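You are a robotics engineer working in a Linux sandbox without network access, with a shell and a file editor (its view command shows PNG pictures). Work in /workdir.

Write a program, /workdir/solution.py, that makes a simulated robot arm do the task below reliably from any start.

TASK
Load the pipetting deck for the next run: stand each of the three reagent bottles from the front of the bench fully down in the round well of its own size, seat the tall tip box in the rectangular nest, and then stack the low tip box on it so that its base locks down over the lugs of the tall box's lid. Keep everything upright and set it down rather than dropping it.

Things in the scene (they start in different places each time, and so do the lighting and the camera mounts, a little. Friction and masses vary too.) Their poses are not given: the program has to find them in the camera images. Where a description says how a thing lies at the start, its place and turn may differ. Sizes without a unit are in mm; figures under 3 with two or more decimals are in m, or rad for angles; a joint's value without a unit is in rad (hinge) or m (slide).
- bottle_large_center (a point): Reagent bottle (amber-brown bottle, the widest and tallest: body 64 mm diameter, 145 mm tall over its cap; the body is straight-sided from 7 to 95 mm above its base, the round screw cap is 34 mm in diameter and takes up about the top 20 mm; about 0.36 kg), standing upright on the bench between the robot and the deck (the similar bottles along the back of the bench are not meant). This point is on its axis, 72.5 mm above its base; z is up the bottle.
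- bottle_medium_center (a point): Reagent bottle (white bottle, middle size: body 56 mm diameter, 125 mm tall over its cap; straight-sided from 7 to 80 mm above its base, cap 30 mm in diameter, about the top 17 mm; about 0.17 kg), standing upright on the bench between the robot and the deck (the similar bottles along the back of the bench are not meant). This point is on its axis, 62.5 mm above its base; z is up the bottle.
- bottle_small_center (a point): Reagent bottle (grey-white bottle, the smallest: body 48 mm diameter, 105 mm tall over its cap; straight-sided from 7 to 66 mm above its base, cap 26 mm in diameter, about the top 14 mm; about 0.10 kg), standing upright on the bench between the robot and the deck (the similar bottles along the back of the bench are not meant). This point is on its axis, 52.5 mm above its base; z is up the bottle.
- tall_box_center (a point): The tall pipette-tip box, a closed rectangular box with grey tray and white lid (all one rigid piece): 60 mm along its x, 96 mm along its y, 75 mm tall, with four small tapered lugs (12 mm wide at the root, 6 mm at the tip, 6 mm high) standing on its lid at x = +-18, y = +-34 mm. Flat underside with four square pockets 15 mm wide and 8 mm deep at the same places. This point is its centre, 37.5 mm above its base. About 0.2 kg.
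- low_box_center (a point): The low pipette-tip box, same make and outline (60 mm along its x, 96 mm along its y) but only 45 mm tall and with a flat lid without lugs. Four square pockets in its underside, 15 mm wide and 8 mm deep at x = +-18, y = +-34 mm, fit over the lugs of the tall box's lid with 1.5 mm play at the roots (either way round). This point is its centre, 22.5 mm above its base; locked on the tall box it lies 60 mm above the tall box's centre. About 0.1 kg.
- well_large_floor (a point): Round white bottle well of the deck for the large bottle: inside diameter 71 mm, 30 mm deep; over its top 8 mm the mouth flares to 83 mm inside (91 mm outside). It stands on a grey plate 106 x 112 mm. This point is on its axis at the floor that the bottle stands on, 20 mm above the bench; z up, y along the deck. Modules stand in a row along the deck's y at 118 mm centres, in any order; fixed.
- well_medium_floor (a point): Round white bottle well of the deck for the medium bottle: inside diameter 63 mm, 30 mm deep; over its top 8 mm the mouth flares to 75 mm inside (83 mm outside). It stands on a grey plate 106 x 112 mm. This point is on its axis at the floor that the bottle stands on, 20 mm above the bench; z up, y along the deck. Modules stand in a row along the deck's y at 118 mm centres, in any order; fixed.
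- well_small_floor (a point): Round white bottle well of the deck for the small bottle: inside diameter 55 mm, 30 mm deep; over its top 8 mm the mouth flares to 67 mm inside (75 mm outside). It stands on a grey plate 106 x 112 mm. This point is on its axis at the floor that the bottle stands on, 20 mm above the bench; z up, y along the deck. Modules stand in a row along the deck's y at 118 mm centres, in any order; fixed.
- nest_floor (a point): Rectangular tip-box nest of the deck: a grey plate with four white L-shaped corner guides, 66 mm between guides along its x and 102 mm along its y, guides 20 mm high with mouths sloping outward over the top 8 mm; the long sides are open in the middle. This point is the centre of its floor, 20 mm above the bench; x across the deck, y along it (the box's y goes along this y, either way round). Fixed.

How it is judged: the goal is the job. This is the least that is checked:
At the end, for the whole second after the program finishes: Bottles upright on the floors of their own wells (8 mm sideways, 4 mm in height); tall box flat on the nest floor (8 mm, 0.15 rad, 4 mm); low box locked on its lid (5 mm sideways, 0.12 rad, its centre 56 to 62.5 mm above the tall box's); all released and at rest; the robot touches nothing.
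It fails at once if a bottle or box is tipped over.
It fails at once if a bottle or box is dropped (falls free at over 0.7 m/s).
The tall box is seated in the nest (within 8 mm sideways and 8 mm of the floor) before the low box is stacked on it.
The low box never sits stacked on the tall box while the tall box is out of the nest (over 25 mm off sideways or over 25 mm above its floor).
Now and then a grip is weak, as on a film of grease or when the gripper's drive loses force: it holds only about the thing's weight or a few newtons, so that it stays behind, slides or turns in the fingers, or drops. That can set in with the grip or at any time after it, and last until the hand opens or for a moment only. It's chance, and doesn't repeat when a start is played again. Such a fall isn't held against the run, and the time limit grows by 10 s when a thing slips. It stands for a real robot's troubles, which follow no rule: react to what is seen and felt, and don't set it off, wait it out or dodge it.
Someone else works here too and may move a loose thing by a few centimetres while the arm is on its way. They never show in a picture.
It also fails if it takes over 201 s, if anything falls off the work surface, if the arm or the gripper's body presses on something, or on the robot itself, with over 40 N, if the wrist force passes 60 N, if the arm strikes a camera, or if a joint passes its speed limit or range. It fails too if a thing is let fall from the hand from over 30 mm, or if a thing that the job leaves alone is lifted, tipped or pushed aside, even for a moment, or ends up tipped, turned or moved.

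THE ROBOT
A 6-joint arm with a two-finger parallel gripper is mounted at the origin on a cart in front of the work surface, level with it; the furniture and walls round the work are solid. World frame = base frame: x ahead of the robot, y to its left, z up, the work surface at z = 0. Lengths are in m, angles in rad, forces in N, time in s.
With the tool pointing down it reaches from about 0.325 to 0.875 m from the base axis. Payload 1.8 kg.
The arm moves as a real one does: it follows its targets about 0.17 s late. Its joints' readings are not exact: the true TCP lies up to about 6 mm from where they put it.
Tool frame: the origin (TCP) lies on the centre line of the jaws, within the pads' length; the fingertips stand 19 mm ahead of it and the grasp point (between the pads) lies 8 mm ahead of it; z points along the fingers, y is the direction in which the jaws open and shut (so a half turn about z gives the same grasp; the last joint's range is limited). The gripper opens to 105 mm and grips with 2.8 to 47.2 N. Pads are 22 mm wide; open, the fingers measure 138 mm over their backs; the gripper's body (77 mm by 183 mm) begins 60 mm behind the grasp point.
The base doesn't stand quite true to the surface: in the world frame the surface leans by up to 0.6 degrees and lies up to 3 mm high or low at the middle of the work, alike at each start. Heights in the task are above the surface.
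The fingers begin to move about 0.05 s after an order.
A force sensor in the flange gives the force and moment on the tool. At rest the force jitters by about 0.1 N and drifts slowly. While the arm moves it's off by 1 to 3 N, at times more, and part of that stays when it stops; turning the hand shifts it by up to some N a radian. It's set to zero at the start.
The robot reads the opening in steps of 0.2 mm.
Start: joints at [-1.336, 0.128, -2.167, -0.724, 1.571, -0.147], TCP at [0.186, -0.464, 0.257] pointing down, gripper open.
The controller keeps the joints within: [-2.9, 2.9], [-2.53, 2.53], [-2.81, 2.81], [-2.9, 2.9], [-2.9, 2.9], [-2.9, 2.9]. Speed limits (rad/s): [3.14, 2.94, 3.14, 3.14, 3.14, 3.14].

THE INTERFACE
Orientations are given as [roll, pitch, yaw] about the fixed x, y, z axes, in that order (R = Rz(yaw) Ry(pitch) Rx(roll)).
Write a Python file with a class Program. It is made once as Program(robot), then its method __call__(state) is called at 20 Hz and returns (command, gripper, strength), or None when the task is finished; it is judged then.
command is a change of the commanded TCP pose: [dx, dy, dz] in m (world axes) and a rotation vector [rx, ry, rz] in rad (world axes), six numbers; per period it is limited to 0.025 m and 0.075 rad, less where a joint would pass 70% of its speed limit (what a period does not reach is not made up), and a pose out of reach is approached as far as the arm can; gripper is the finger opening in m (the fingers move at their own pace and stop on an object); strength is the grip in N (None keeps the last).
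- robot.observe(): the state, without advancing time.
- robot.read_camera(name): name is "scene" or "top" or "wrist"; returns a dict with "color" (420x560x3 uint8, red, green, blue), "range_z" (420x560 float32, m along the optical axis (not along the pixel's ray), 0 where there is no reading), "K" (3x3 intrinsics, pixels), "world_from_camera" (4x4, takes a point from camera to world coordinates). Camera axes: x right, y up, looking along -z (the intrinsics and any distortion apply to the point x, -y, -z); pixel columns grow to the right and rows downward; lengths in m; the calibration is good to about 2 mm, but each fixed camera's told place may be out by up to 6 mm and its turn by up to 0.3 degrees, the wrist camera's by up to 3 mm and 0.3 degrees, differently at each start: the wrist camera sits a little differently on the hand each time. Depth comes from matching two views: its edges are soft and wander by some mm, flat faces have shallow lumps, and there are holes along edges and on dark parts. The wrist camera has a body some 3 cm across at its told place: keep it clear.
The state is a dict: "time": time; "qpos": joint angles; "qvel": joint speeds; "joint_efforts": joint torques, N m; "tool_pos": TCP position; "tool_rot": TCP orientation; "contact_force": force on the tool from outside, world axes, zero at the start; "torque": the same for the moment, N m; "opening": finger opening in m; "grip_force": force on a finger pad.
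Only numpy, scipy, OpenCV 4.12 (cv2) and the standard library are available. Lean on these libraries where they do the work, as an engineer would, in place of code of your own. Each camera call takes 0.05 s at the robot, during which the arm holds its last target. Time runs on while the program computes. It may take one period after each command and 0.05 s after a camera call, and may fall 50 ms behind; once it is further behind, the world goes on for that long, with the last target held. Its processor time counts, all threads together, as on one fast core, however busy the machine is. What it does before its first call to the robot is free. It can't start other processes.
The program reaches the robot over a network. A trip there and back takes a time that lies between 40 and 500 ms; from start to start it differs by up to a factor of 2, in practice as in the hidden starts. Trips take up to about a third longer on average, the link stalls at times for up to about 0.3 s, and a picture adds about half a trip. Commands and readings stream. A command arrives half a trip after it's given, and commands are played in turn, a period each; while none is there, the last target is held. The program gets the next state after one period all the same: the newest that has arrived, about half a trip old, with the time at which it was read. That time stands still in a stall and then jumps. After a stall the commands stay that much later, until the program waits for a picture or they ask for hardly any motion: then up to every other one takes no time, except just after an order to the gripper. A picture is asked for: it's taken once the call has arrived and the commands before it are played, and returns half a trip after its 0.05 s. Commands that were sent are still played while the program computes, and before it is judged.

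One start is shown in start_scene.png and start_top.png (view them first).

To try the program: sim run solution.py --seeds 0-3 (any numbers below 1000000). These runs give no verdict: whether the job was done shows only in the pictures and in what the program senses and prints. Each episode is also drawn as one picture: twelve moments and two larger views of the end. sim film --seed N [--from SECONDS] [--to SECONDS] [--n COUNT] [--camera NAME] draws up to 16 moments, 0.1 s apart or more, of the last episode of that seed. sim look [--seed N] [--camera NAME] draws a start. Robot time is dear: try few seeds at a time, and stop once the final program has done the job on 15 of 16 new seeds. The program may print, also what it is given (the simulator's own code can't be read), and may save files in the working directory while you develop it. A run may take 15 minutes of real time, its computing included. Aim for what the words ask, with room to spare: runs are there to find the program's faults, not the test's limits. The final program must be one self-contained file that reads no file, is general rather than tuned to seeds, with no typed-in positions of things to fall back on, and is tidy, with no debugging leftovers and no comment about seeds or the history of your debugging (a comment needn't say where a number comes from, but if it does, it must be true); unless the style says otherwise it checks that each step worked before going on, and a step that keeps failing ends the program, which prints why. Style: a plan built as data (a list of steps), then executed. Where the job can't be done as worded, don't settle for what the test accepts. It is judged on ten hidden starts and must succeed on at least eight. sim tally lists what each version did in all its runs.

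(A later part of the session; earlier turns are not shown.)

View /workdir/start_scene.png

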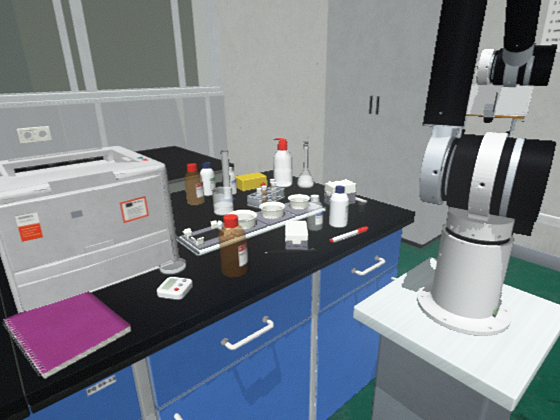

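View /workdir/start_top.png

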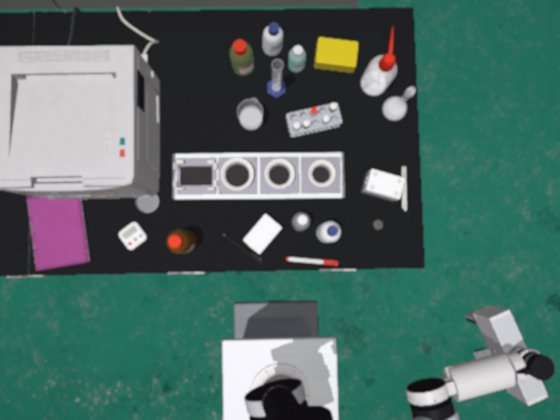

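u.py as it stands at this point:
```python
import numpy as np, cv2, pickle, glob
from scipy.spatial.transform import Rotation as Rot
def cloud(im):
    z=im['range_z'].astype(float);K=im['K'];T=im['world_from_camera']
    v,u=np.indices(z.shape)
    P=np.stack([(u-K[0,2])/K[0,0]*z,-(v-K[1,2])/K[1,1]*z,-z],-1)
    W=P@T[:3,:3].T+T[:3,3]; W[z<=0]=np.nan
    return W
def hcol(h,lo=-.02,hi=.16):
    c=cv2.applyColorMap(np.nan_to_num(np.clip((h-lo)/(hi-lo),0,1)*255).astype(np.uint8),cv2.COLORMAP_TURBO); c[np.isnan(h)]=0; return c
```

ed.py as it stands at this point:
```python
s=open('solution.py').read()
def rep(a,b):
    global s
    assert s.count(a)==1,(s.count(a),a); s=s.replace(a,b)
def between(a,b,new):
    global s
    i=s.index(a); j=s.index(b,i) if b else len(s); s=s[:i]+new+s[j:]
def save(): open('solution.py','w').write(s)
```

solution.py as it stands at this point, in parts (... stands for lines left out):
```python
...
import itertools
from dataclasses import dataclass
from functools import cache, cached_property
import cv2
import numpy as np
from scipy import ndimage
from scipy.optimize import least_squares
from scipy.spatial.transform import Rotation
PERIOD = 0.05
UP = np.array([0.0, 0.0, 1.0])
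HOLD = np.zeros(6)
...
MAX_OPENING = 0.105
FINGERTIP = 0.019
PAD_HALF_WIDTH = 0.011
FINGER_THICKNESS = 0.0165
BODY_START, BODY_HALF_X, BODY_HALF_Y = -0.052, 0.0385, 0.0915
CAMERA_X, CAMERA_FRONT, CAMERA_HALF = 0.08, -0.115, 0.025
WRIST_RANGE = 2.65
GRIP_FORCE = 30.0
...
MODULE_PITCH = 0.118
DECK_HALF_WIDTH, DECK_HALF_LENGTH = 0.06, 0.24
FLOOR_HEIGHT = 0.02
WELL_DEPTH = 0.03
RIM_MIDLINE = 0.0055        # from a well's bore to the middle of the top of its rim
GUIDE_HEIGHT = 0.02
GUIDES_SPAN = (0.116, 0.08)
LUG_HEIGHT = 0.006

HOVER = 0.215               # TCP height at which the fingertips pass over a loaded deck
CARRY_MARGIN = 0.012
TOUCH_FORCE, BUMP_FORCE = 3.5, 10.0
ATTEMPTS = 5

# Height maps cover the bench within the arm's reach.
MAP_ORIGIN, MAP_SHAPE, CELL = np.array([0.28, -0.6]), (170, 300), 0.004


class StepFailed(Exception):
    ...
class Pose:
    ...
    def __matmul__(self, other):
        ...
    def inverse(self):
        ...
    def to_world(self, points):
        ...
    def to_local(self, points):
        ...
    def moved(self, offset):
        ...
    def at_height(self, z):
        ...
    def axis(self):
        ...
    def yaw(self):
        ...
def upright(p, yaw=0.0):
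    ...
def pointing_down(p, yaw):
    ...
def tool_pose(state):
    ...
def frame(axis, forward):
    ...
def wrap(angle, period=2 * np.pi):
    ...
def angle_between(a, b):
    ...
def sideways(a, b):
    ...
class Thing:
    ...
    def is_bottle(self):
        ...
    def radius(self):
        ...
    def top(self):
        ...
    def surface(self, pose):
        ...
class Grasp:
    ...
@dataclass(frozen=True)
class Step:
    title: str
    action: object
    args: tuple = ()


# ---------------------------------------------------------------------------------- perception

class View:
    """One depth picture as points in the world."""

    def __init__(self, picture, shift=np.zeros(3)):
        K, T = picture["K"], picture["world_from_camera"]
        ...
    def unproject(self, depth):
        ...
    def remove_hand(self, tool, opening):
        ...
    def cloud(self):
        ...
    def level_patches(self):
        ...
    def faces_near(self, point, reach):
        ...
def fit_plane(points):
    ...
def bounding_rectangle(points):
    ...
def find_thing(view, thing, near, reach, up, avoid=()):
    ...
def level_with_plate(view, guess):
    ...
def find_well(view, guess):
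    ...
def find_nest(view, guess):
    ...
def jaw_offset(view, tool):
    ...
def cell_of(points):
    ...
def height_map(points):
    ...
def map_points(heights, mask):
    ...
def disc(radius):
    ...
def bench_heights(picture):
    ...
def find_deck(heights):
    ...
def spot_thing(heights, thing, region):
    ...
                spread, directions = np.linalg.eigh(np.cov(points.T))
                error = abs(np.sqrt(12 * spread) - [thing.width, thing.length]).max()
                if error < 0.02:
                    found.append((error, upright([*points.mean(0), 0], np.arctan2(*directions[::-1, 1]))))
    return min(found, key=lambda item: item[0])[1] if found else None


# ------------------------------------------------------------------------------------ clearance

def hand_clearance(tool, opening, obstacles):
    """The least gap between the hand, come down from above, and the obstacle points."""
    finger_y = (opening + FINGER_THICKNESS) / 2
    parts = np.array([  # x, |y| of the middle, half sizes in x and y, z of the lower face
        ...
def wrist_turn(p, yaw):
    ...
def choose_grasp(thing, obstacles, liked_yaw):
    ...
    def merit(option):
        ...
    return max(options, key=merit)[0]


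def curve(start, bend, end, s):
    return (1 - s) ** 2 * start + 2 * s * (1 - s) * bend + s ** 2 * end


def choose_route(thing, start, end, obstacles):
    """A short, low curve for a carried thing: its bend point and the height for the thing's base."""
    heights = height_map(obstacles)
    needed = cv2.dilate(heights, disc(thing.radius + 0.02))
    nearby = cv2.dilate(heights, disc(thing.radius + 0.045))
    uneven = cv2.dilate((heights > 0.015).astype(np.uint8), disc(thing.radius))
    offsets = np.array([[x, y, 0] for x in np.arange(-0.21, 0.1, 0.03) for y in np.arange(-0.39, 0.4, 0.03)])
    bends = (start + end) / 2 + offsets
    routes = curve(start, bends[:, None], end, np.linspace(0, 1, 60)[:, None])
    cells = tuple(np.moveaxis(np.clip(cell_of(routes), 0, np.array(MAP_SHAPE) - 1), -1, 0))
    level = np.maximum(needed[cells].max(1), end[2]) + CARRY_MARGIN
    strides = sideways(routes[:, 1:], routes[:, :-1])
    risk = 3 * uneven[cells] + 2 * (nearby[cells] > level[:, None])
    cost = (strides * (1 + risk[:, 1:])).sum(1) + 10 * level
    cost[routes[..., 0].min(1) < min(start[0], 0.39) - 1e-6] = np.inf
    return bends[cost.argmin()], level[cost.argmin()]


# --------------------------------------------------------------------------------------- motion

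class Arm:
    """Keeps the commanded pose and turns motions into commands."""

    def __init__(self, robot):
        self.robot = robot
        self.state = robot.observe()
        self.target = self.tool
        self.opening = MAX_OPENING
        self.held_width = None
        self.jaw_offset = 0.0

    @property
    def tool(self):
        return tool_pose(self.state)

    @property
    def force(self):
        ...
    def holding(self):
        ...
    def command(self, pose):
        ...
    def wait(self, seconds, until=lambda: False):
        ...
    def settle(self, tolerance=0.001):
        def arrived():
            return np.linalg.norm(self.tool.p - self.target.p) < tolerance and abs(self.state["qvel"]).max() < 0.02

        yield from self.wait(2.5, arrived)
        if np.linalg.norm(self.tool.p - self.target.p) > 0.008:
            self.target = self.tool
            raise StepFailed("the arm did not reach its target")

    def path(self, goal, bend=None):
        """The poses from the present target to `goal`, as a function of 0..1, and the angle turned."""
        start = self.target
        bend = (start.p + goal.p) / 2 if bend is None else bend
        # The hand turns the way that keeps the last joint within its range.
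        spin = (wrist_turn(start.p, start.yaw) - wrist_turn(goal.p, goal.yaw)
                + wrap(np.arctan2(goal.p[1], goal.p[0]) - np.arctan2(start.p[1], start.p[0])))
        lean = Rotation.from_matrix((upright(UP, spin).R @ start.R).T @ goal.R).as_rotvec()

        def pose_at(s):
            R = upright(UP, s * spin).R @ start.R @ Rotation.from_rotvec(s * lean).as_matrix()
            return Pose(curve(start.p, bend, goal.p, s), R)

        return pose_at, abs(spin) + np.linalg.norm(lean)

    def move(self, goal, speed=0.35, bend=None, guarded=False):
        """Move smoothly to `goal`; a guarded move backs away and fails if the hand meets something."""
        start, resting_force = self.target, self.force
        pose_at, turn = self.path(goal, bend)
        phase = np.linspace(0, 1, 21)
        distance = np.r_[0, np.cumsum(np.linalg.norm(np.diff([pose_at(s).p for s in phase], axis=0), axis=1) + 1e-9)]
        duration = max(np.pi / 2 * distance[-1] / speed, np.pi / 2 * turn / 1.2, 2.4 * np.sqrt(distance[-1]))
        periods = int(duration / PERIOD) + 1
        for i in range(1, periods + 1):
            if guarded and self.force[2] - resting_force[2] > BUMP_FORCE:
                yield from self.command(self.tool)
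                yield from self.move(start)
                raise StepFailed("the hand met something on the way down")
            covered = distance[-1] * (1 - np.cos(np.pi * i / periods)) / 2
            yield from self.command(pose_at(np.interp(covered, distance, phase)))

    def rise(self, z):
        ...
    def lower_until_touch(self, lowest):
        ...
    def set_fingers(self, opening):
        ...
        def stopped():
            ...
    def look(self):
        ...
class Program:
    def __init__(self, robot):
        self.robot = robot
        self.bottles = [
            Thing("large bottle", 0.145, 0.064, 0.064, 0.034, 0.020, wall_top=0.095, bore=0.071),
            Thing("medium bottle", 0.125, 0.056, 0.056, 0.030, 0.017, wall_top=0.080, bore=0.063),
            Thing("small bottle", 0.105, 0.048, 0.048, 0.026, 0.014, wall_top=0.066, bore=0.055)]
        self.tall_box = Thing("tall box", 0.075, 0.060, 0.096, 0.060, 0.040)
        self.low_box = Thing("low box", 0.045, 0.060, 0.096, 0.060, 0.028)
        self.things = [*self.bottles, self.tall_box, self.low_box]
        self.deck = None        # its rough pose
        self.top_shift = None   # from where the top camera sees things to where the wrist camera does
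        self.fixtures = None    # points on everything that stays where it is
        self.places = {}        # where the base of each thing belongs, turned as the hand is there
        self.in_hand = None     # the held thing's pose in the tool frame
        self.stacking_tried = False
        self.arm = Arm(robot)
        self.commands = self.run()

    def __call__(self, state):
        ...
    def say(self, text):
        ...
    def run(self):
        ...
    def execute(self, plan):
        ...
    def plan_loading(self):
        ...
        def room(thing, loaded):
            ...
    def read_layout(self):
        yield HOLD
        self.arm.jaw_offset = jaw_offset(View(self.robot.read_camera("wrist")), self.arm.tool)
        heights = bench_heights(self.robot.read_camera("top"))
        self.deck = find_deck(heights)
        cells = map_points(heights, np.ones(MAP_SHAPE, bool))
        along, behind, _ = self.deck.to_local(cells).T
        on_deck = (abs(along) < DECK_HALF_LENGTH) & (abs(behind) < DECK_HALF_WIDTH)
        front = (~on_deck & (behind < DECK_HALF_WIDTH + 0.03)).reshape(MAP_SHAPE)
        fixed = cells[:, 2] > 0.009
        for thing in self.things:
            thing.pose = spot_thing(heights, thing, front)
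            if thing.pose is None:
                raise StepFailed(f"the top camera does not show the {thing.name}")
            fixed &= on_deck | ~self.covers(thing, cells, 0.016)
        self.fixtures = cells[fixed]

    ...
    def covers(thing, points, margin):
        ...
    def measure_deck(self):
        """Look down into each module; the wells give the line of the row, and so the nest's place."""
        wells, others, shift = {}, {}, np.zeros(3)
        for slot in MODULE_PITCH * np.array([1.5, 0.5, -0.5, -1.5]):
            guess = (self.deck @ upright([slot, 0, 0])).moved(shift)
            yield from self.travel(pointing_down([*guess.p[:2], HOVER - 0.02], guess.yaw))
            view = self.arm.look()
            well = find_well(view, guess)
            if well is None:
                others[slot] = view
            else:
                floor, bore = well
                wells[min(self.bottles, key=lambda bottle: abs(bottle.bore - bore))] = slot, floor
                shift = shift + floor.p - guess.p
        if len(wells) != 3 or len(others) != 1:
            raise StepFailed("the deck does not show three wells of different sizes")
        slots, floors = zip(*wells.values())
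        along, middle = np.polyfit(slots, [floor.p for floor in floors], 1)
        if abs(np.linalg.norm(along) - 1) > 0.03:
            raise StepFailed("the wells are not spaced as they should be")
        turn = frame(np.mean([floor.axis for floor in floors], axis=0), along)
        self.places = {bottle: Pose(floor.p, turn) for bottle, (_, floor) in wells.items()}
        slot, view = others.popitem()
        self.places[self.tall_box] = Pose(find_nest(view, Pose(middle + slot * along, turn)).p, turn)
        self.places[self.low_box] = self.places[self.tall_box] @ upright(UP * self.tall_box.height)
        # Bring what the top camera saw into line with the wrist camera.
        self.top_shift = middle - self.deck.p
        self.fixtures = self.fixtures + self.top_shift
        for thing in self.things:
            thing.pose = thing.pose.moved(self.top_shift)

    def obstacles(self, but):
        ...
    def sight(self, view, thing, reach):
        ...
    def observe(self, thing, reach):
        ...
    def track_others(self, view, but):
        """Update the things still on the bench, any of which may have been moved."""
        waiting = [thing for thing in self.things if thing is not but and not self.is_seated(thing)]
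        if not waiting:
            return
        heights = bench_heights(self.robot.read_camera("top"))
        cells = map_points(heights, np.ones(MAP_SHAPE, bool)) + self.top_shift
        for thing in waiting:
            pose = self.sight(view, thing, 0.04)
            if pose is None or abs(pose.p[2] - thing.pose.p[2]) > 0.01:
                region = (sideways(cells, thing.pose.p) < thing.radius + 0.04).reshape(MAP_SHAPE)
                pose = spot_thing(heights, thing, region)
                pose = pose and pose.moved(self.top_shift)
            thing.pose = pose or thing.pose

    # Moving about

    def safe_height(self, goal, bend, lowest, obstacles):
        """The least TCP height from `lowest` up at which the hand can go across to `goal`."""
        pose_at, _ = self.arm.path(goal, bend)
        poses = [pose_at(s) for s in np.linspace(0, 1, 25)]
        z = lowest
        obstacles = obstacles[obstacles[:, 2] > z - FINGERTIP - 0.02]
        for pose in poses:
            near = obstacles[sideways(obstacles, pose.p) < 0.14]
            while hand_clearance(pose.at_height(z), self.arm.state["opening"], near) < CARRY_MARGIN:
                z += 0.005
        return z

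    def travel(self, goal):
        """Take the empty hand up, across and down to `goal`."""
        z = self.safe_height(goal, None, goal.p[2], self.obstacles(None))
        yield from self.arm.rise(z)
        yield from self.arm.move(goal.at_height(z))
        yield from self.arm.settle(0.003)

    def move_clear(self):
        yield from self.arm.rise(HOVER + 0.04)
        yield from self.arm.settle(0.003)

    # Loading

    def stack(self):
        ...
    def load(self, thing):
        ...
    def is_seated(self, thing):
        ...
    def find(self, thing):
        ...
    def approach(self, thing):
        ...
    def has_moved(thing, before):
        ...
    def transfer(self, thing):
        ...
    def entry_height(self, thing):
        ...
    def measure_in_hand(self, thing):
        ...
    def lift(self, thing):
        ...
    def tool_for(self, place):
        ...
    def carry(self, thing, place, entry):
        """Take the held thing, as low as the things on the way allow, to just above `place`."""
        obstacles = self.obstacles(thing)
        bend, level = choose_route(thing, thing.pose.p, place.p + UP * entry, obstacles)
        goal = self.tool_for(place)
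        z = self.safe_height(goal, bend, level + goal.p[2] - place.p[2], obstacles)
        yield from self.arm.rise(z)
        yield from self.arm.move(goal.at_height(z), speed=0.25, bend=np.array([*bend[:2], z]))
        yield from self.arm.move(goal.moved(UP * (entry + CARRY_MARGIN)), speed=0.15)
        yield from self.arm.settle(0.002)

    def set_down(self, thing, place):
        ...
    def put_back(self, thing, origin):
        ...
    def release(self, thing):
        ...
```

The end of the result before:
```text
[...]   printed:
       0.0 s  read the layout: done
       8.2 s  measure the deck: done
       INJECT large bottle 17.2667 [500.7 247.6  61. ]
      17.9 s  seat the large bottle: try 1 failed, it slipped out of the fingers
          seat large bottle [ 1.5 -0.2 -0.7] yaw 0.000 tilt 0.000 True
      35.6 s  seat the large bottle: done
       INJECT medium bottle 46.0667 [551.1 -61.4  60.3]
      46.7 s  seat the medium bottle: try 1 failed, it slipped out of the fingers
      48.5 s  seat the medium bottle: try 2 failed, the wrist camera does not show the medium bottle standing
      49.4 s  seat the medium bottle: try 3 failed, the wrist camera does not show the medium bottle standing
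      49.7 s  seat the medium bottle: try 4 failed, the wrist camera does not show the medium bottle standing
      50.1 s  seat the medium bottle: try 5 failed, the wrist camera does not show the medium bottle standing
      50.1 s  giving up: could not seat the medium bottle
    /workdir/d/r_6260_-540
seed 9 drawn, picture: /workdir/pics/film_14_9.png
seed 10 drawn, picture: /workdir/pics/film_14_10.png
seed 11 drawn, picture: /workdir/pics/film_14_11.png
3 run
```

```bash
cd /workdir; python3 -c "
from u import *
r=[]
for d in ['6380_420','6580_380','6260_-540']:
    fs=sorted(glob.glob('d/r_'+d+'/0*')); n,im,st=pickle.load(open(fs[-1],'rb')); r.append(np.vstack([im['color'][...,::-1],hcol(cloud(im)[...,2])]))
cv2.imwrite('m.png',np.hstack(r))
fs=sorted(glob.glob('d/r_6380_420/0*'))[2:10]; r=[]
for f in fs:
    n,im,st=pickle.load(open(f,'rb')); r.append(np.vstack([im['color'][...,::-1],hcol(cloud(im)[...,2],0,.06)])[:,140:420])
cv2.imwrite('m2.png',np.hstack(r))
"
```

View /workdir/m.png

View /workdir/m2.png

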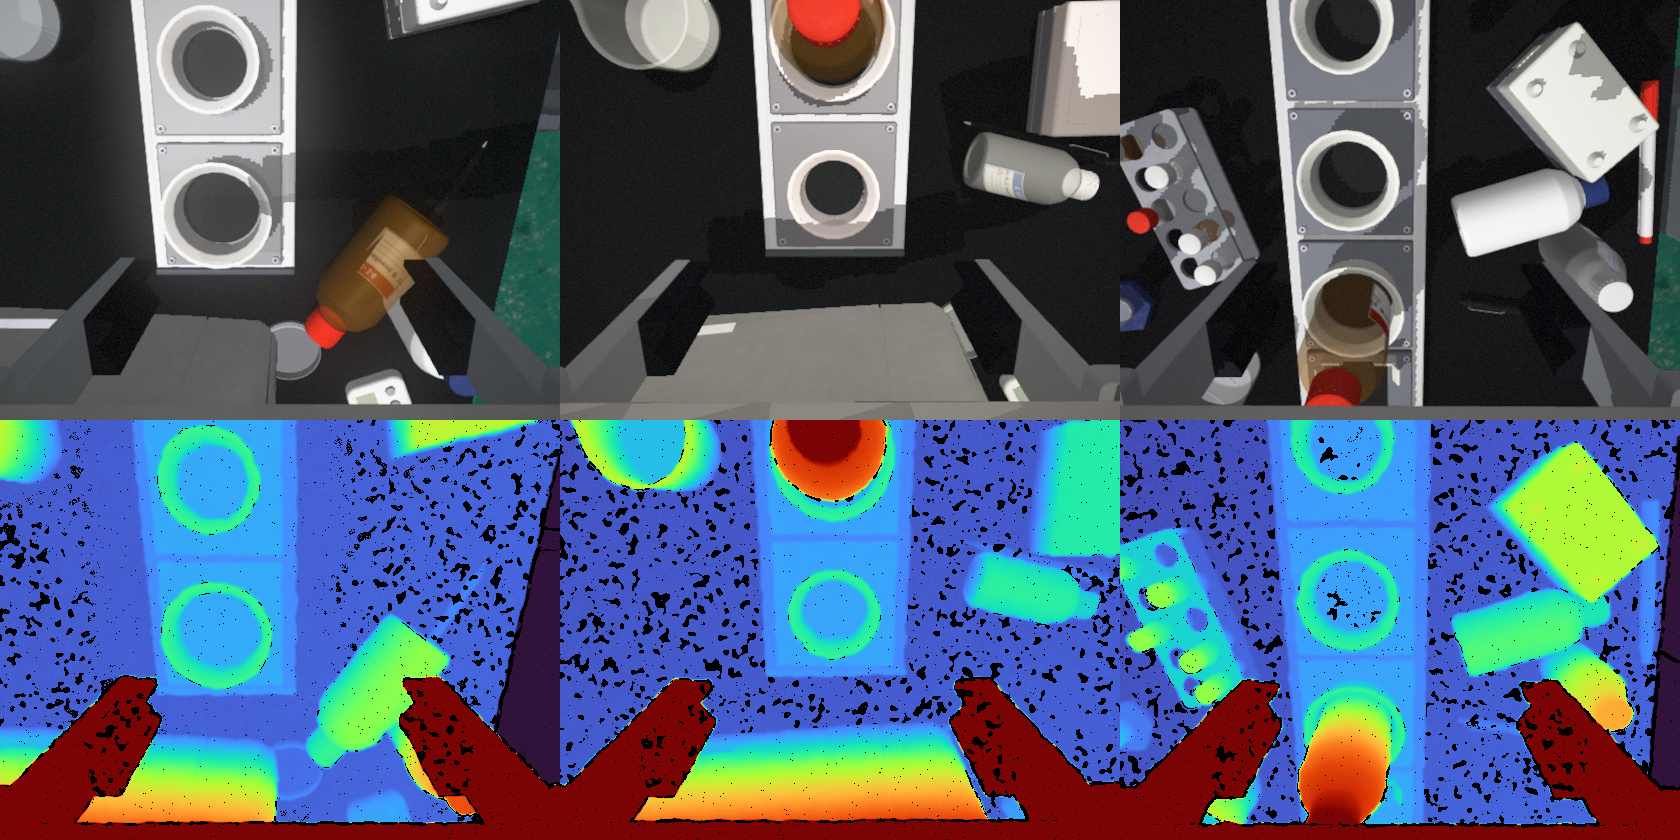

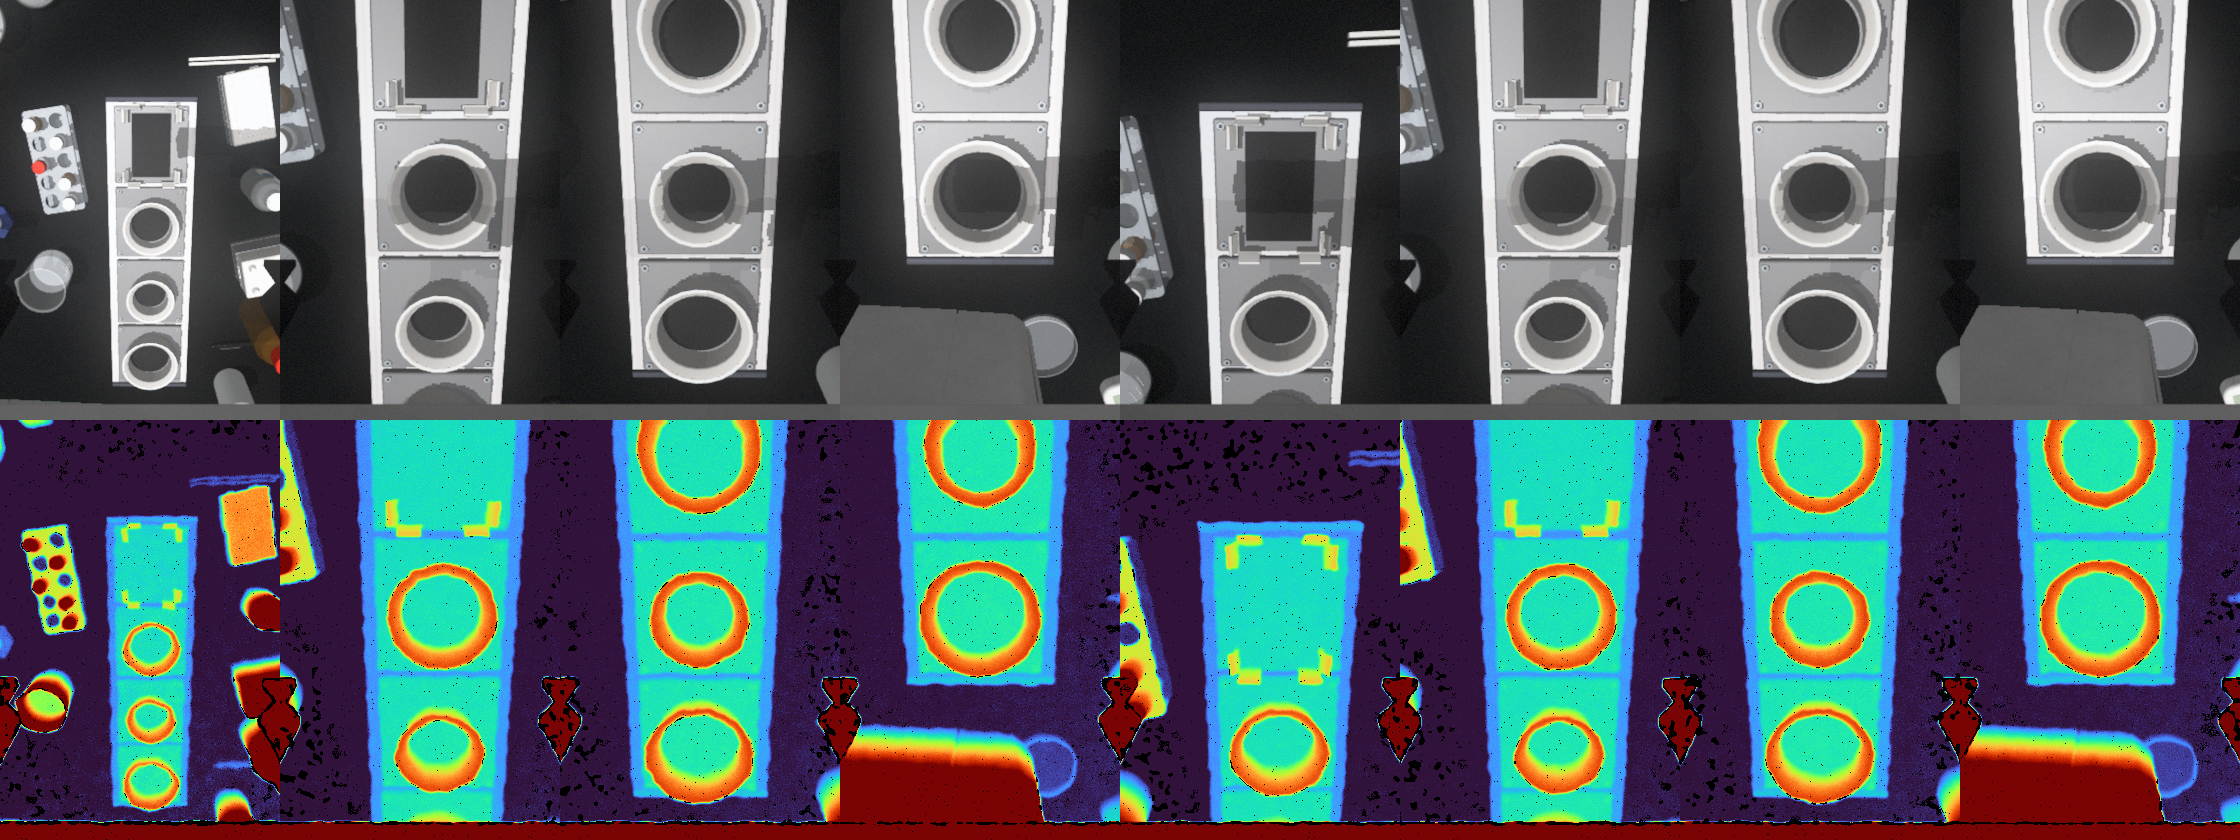

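```bash
cd /workdir; python3 - <<'E'
from ed import *
between('def choose_route','# ----------------------------------------------------------------------------------'[:60],'''def choose_route(thing, start, end, obstacles):
    """A short, low curve for a carried thing: its bend point and the heights its base must keep."""
    heights = height_map(obstacles)
    needed = np.maximum(cv2.dilate(heights, disc(thing.radius + 0.02)), CLUTTER_HEIGHT)
    nearby = cv2.dilate(heights, disc(thing.radius + 0.045))
    uneven = cv2.dilate(heights, disc(thing.radius + 0.01)) > 0
    offsets = np.array([[x, y, 0] for x in np.arange(-0.21, 0.1, 0.03) for y in np.arange(-0.39, 0.4, 0.03)])
    bends = (start + end) / 2 + offsets
    routes = curve(start, bends[:, None], end, PHASES[:, None])
    cells = tuple(np.moveaxis(np.clip(cell_of(routes), 0, np.array(MAP_SHAPE) - 1), -1, 0))
    levels = needed[cells]
    risk = 3 * uneven[cells] + 40 * levels + 10 * nearby[cells]
    cost = (sideways(routes[:, 1:], routes[:, :-1]) * (1 + risk[:, 1:])).sum(1) + 5 * levels.max(1)
    # Stay over the bench: not much nearer the robot, nor further to the side, than the two ends.
    low, high = np.minimum(start, end)[:2] - 0.015, np.maximum(start, end)[:2] + 0.015
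    low[0] = min(low[0], end[0] - 0.2)
    cost[((routes[..., :2] < low) | (routes[..., :2] > high)).any((1, 2))] = np.inf
    best = cost.argmin()
    return bends[best], routes[best], levels[best] + CARRY_MARGIN


def glide_over(route, heights):
    """Heights along a route, nowhere below the given ones, that change gently."""
    along = np.r_[0, np.cumsum(sideways(route[1:], route[:-1]))]
    apart = abs(along[:, None] - along)
    ramps = (heights - np.maximum(apart - 0.012, 0)).max(1)
    weights = np.maximum(0.015 - apart, 0)
    return np.maximum(weights @ ramps / weights.sum(1), heights)


''')
rep("CARRY_MARGIN = 0.012\n","CLUTTER_HEIGHT = 0.016      # things lower than this may not show in the top camera\nCARRY_MARGIN = 0.012\nPHASES = np.linspace(0, 1, 80)\n")
rep('''    def path(self, goal, bend=None):
        """The poses from the present target to `goal`, as a function of 0..1, and the angle turned."""
''','''    def path(self, goal, bend=None, heights=None):
        """The poses from the present target to `goal`, as a function of 0..1, and the angle turned."""
''')
rep('''            return Pose(curve(start.p, bend, goal.p, s), R)
''','''            pose = Pose(curve(start.p, bend, goal.p, s), R)
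            return pose if heights is None else pose.at_height(np.interp(s, PHASES, heights))
''')
rep("bend=None, guarded=False","bend=None, heights=None, guarded=False")
rep('''        pose_at, turn = self.path(goal, bend)
        phase = np.linspace(0, 1, 21)
        distance = np.r_[0, np.cumsum(np.linalg.norm(np.diff([pose_at(s).p for s in phase], axis=0), axis=1) + 1e-9)]
''','''        pose_at, turn = self.path(goal, bend, heights)
        strides = np.linalg.norm(np.diff([pose_at(s).p for s in PHASES], axis=0), axis=1)
        distance = np.r_[0, np.cumsum(strides + 1e-9)]
''')
rep("np.interp(covered, distance, phase)","np.interp(covered, distance, PHASES)")
between('    def safe_height','    def move_clear','''    def safe_heights(self, goal, bend, lowest, obstacles):
        """The least TCP heights, from `lowest` up, at which the hand has room along its way to `goal`."""
        pose_at, _ = self.arm.path(goal, bend)
        heights = np.zeros(len(PHASES)) + lowest
        obstacles = obstacles[obstacles[:, 2] > heights.min() - FINGERTIP - CARRY_MARGIN]
        opening = max(self.arm.state["opening"], self.arm.opening)
        for i, pose in enumerate(map(pose_at, PHASES)):
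            near = obstacles[sideways(obstacles, pose.p) < 0.14]
            while hand_clearance(pose.at_height(heights[i]), opening, near) < CARRY_MARGIN:
                heights[i] += 0.005
        return heights

    def travel(self, goal):
        """Take the empty hand up, across and down to `goal`, or as near above it as there is room."""
        heights = self.safe_heights(goal, None, goal.p[2], self.obstacles(None))
        yield from self.arm.rise(heights.max())
        yield from self.arm.move(goal.at_height(heights.max()))
        yield from self.arm.move(goal.at_height(heights[-1]))
        yield from self.arm.settle(0.003)

''')
rep('''        bend, level = choose_route(thing, thing.pose.p, place.p + UP * entry, obstacles)
        goal = self.tool_for(place)
        z = self.safe_height(goal, bend, level + goal.p[2] - place.p[2], obstacles)
        yield from self.arm.rise(z)
        yield from self.arm.move(goal.at_height(z), speed=0.25, bend=np.array([*bend[:2], z]))
''','''        bend, route, levels = choose_route(thing, thing.pose.p, place.p, obstacles)
        levels[0] = max(levels[0], thing.pose.p[2])
        levels[-1] = max(levels[-1], place.p[2] + entry + CARRY_MARGIN)
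        goal = self.tool_for(place)
        heights = glide_over(route, self.safe_heights(goal, bend, levels + goal.p[2] - place.p[2], obstacles))
        yield from self.arm.move(self.arm.target.at_height(heights[0]), speed=0.15)
        yield from self.arm.move(goal, speed=0.2, bend=bend, heights=heights)
''')
rep("        fixed = cells[:, 2] > 0.009\n","        fixed = (cells[:, 2] > 0.009) & (sideways(cells, self.arm.tool.p) > 0.16)\n")
rep('''        self.top_shift = middle - self.deck.p
        self.fixtures = self.fixtures + self.top_shift
        for thing in self.things:
            thing.pose = thing.pose.moved(self.top_shift)
''','''        lean = frame(turn[:, 2], np.array([1.0, 0, 0]))
        self.from_top = Pose(middle - lean @ self.deck.p, lean)
        self.fixtures = self.from_top.to_world(self.fixtures)
        for thing in self.things:
            thing.pose = self.from_top @ thing.pose
''')
rep("self.top_shift = None   # from where the top camera sees things to where the wrist camera does","self.from_top = None    # takes the top camera's height map to where the wrist camera sees things")
rep("map_points(heights, np.ones(MAP_SHAPE, bool)) + self.top_shift","self.from_top.to_world(map_points(heights, np.ones(MAP_SHAPE, bool)))")
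rep("pose and pose.moved(self.top_shift)","pose and self.from_top @ pose")
save()
E
cat > t4.py <<'E'
# offline: layouts -> fixtures and routes
import pickle,glob,time,numpy as np,solution as S,cv2
from u import hcol
out=[]
for d in sorted(glob.glob('d/r_*'))[:4]:
    fs=sorted(glob.glob(d+'/0*')); L=[pickle.load(open(f,'rb')) for f in fs[:6]]
    class R:
        def observe(s): return L[0][2]
        def read_camera(s,n): return L[0 if n=='wrist' else 1][1]
    P=S.Program(R()); list(P.read_layout())
    H=S.height_map(P.obstacles(None)); img=cv2.resize(hcol(H,0,.1),None,fx=3,fy=3,interpolation=0)
    for i,t in enumerate(P.things):
        end=(P.deck@S.upright([(i%4-1.5)*.118,0,0])).p; t0=time.process_time()
        b,r,l=S.choose_route(t,t.pose.p,end,P.obstacles(t)); g=S.glide_over(r,l); print(t.name,(g[::6]*1000).round(),round(time.process_time()-t0,2))
        cv2.polylines(img,[((r[:,:2]-S.MAP_ORIGIN)/S.CELL*3)[:,::-1].astype(np.int32)],False,(255,255,255))
    out.append(img[::-1,::-1])
cv2.imwrite('m.png',np.vstack(out))
E
python3 t4.py
```

View /workdir/m.png

```text
large bottle [53. 44. 29. 28. 28. 28. 29. 35. 41. 42. 45. 46. 46. 46.] 0.01
medium bottle [36. 34. 28. 28. 28. 28. 28. 28. 28. 35. 51. 54. 55. 58.] 0.01
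small bottle [28. 28. 28. 28. 28. 28. 28. 28. 28. 35. 49. 54. 55. 58.] 0.01
tall box [28. 28. 28. 29. 34. 44. 51. 55. 56. 57. 60. 60. 60. 60.] 0.02
low box [28. 28. 28. 37. 55. 57. 60. 59. 58. 58. 58. 58. 57. 55.] 0.02
large bottle [28. 28. 28. 28. 28. 28. 31. 44. 53. 55. 55. 55. 56. 57.] 0.01
medium bottle [35. 33. 28. 28. 30. 39. 50. 51. 53. 55. 58. 58. 58. 58.] 0.01
small bottle [28. 28. 28. 28. 28. 28. 29. 37. 46. 52. 53. 54. 55. 56.] 0.01
tall box [129. 124. 111.  93.  81.  62.  54.  55.  56.  56.  56.  55.  55.  55.] 0.02
low box [41. 45. 45. 45. 47. 54. 55. 56. 56. 56. 58. 58. 58. 58.] 0.02
large bottle [35. 35. 28. 28. 33. 45. 46. 44. 53. 54. 56. 56. 58. 58.] 0.02
medium bottle [28. 28. 28. 28. 28. 30. 37. 47. 51. 52. 53. 55. 55. 56.] 0.02
small bottle [28. 28. 28. 28. 28. 28. 33. 39. 41. 41. 41. 41. 41. 41.] 0.02
tall box [37. 36. 35. 45. 46. 46. 54. 57. 58. 58. 58. 58. 58. 58.] 0.03
low box [28. 28. 28. 28. 29. 37. 49. 51. 54. 55. 56. 58. 58. 58.] 0.03
```

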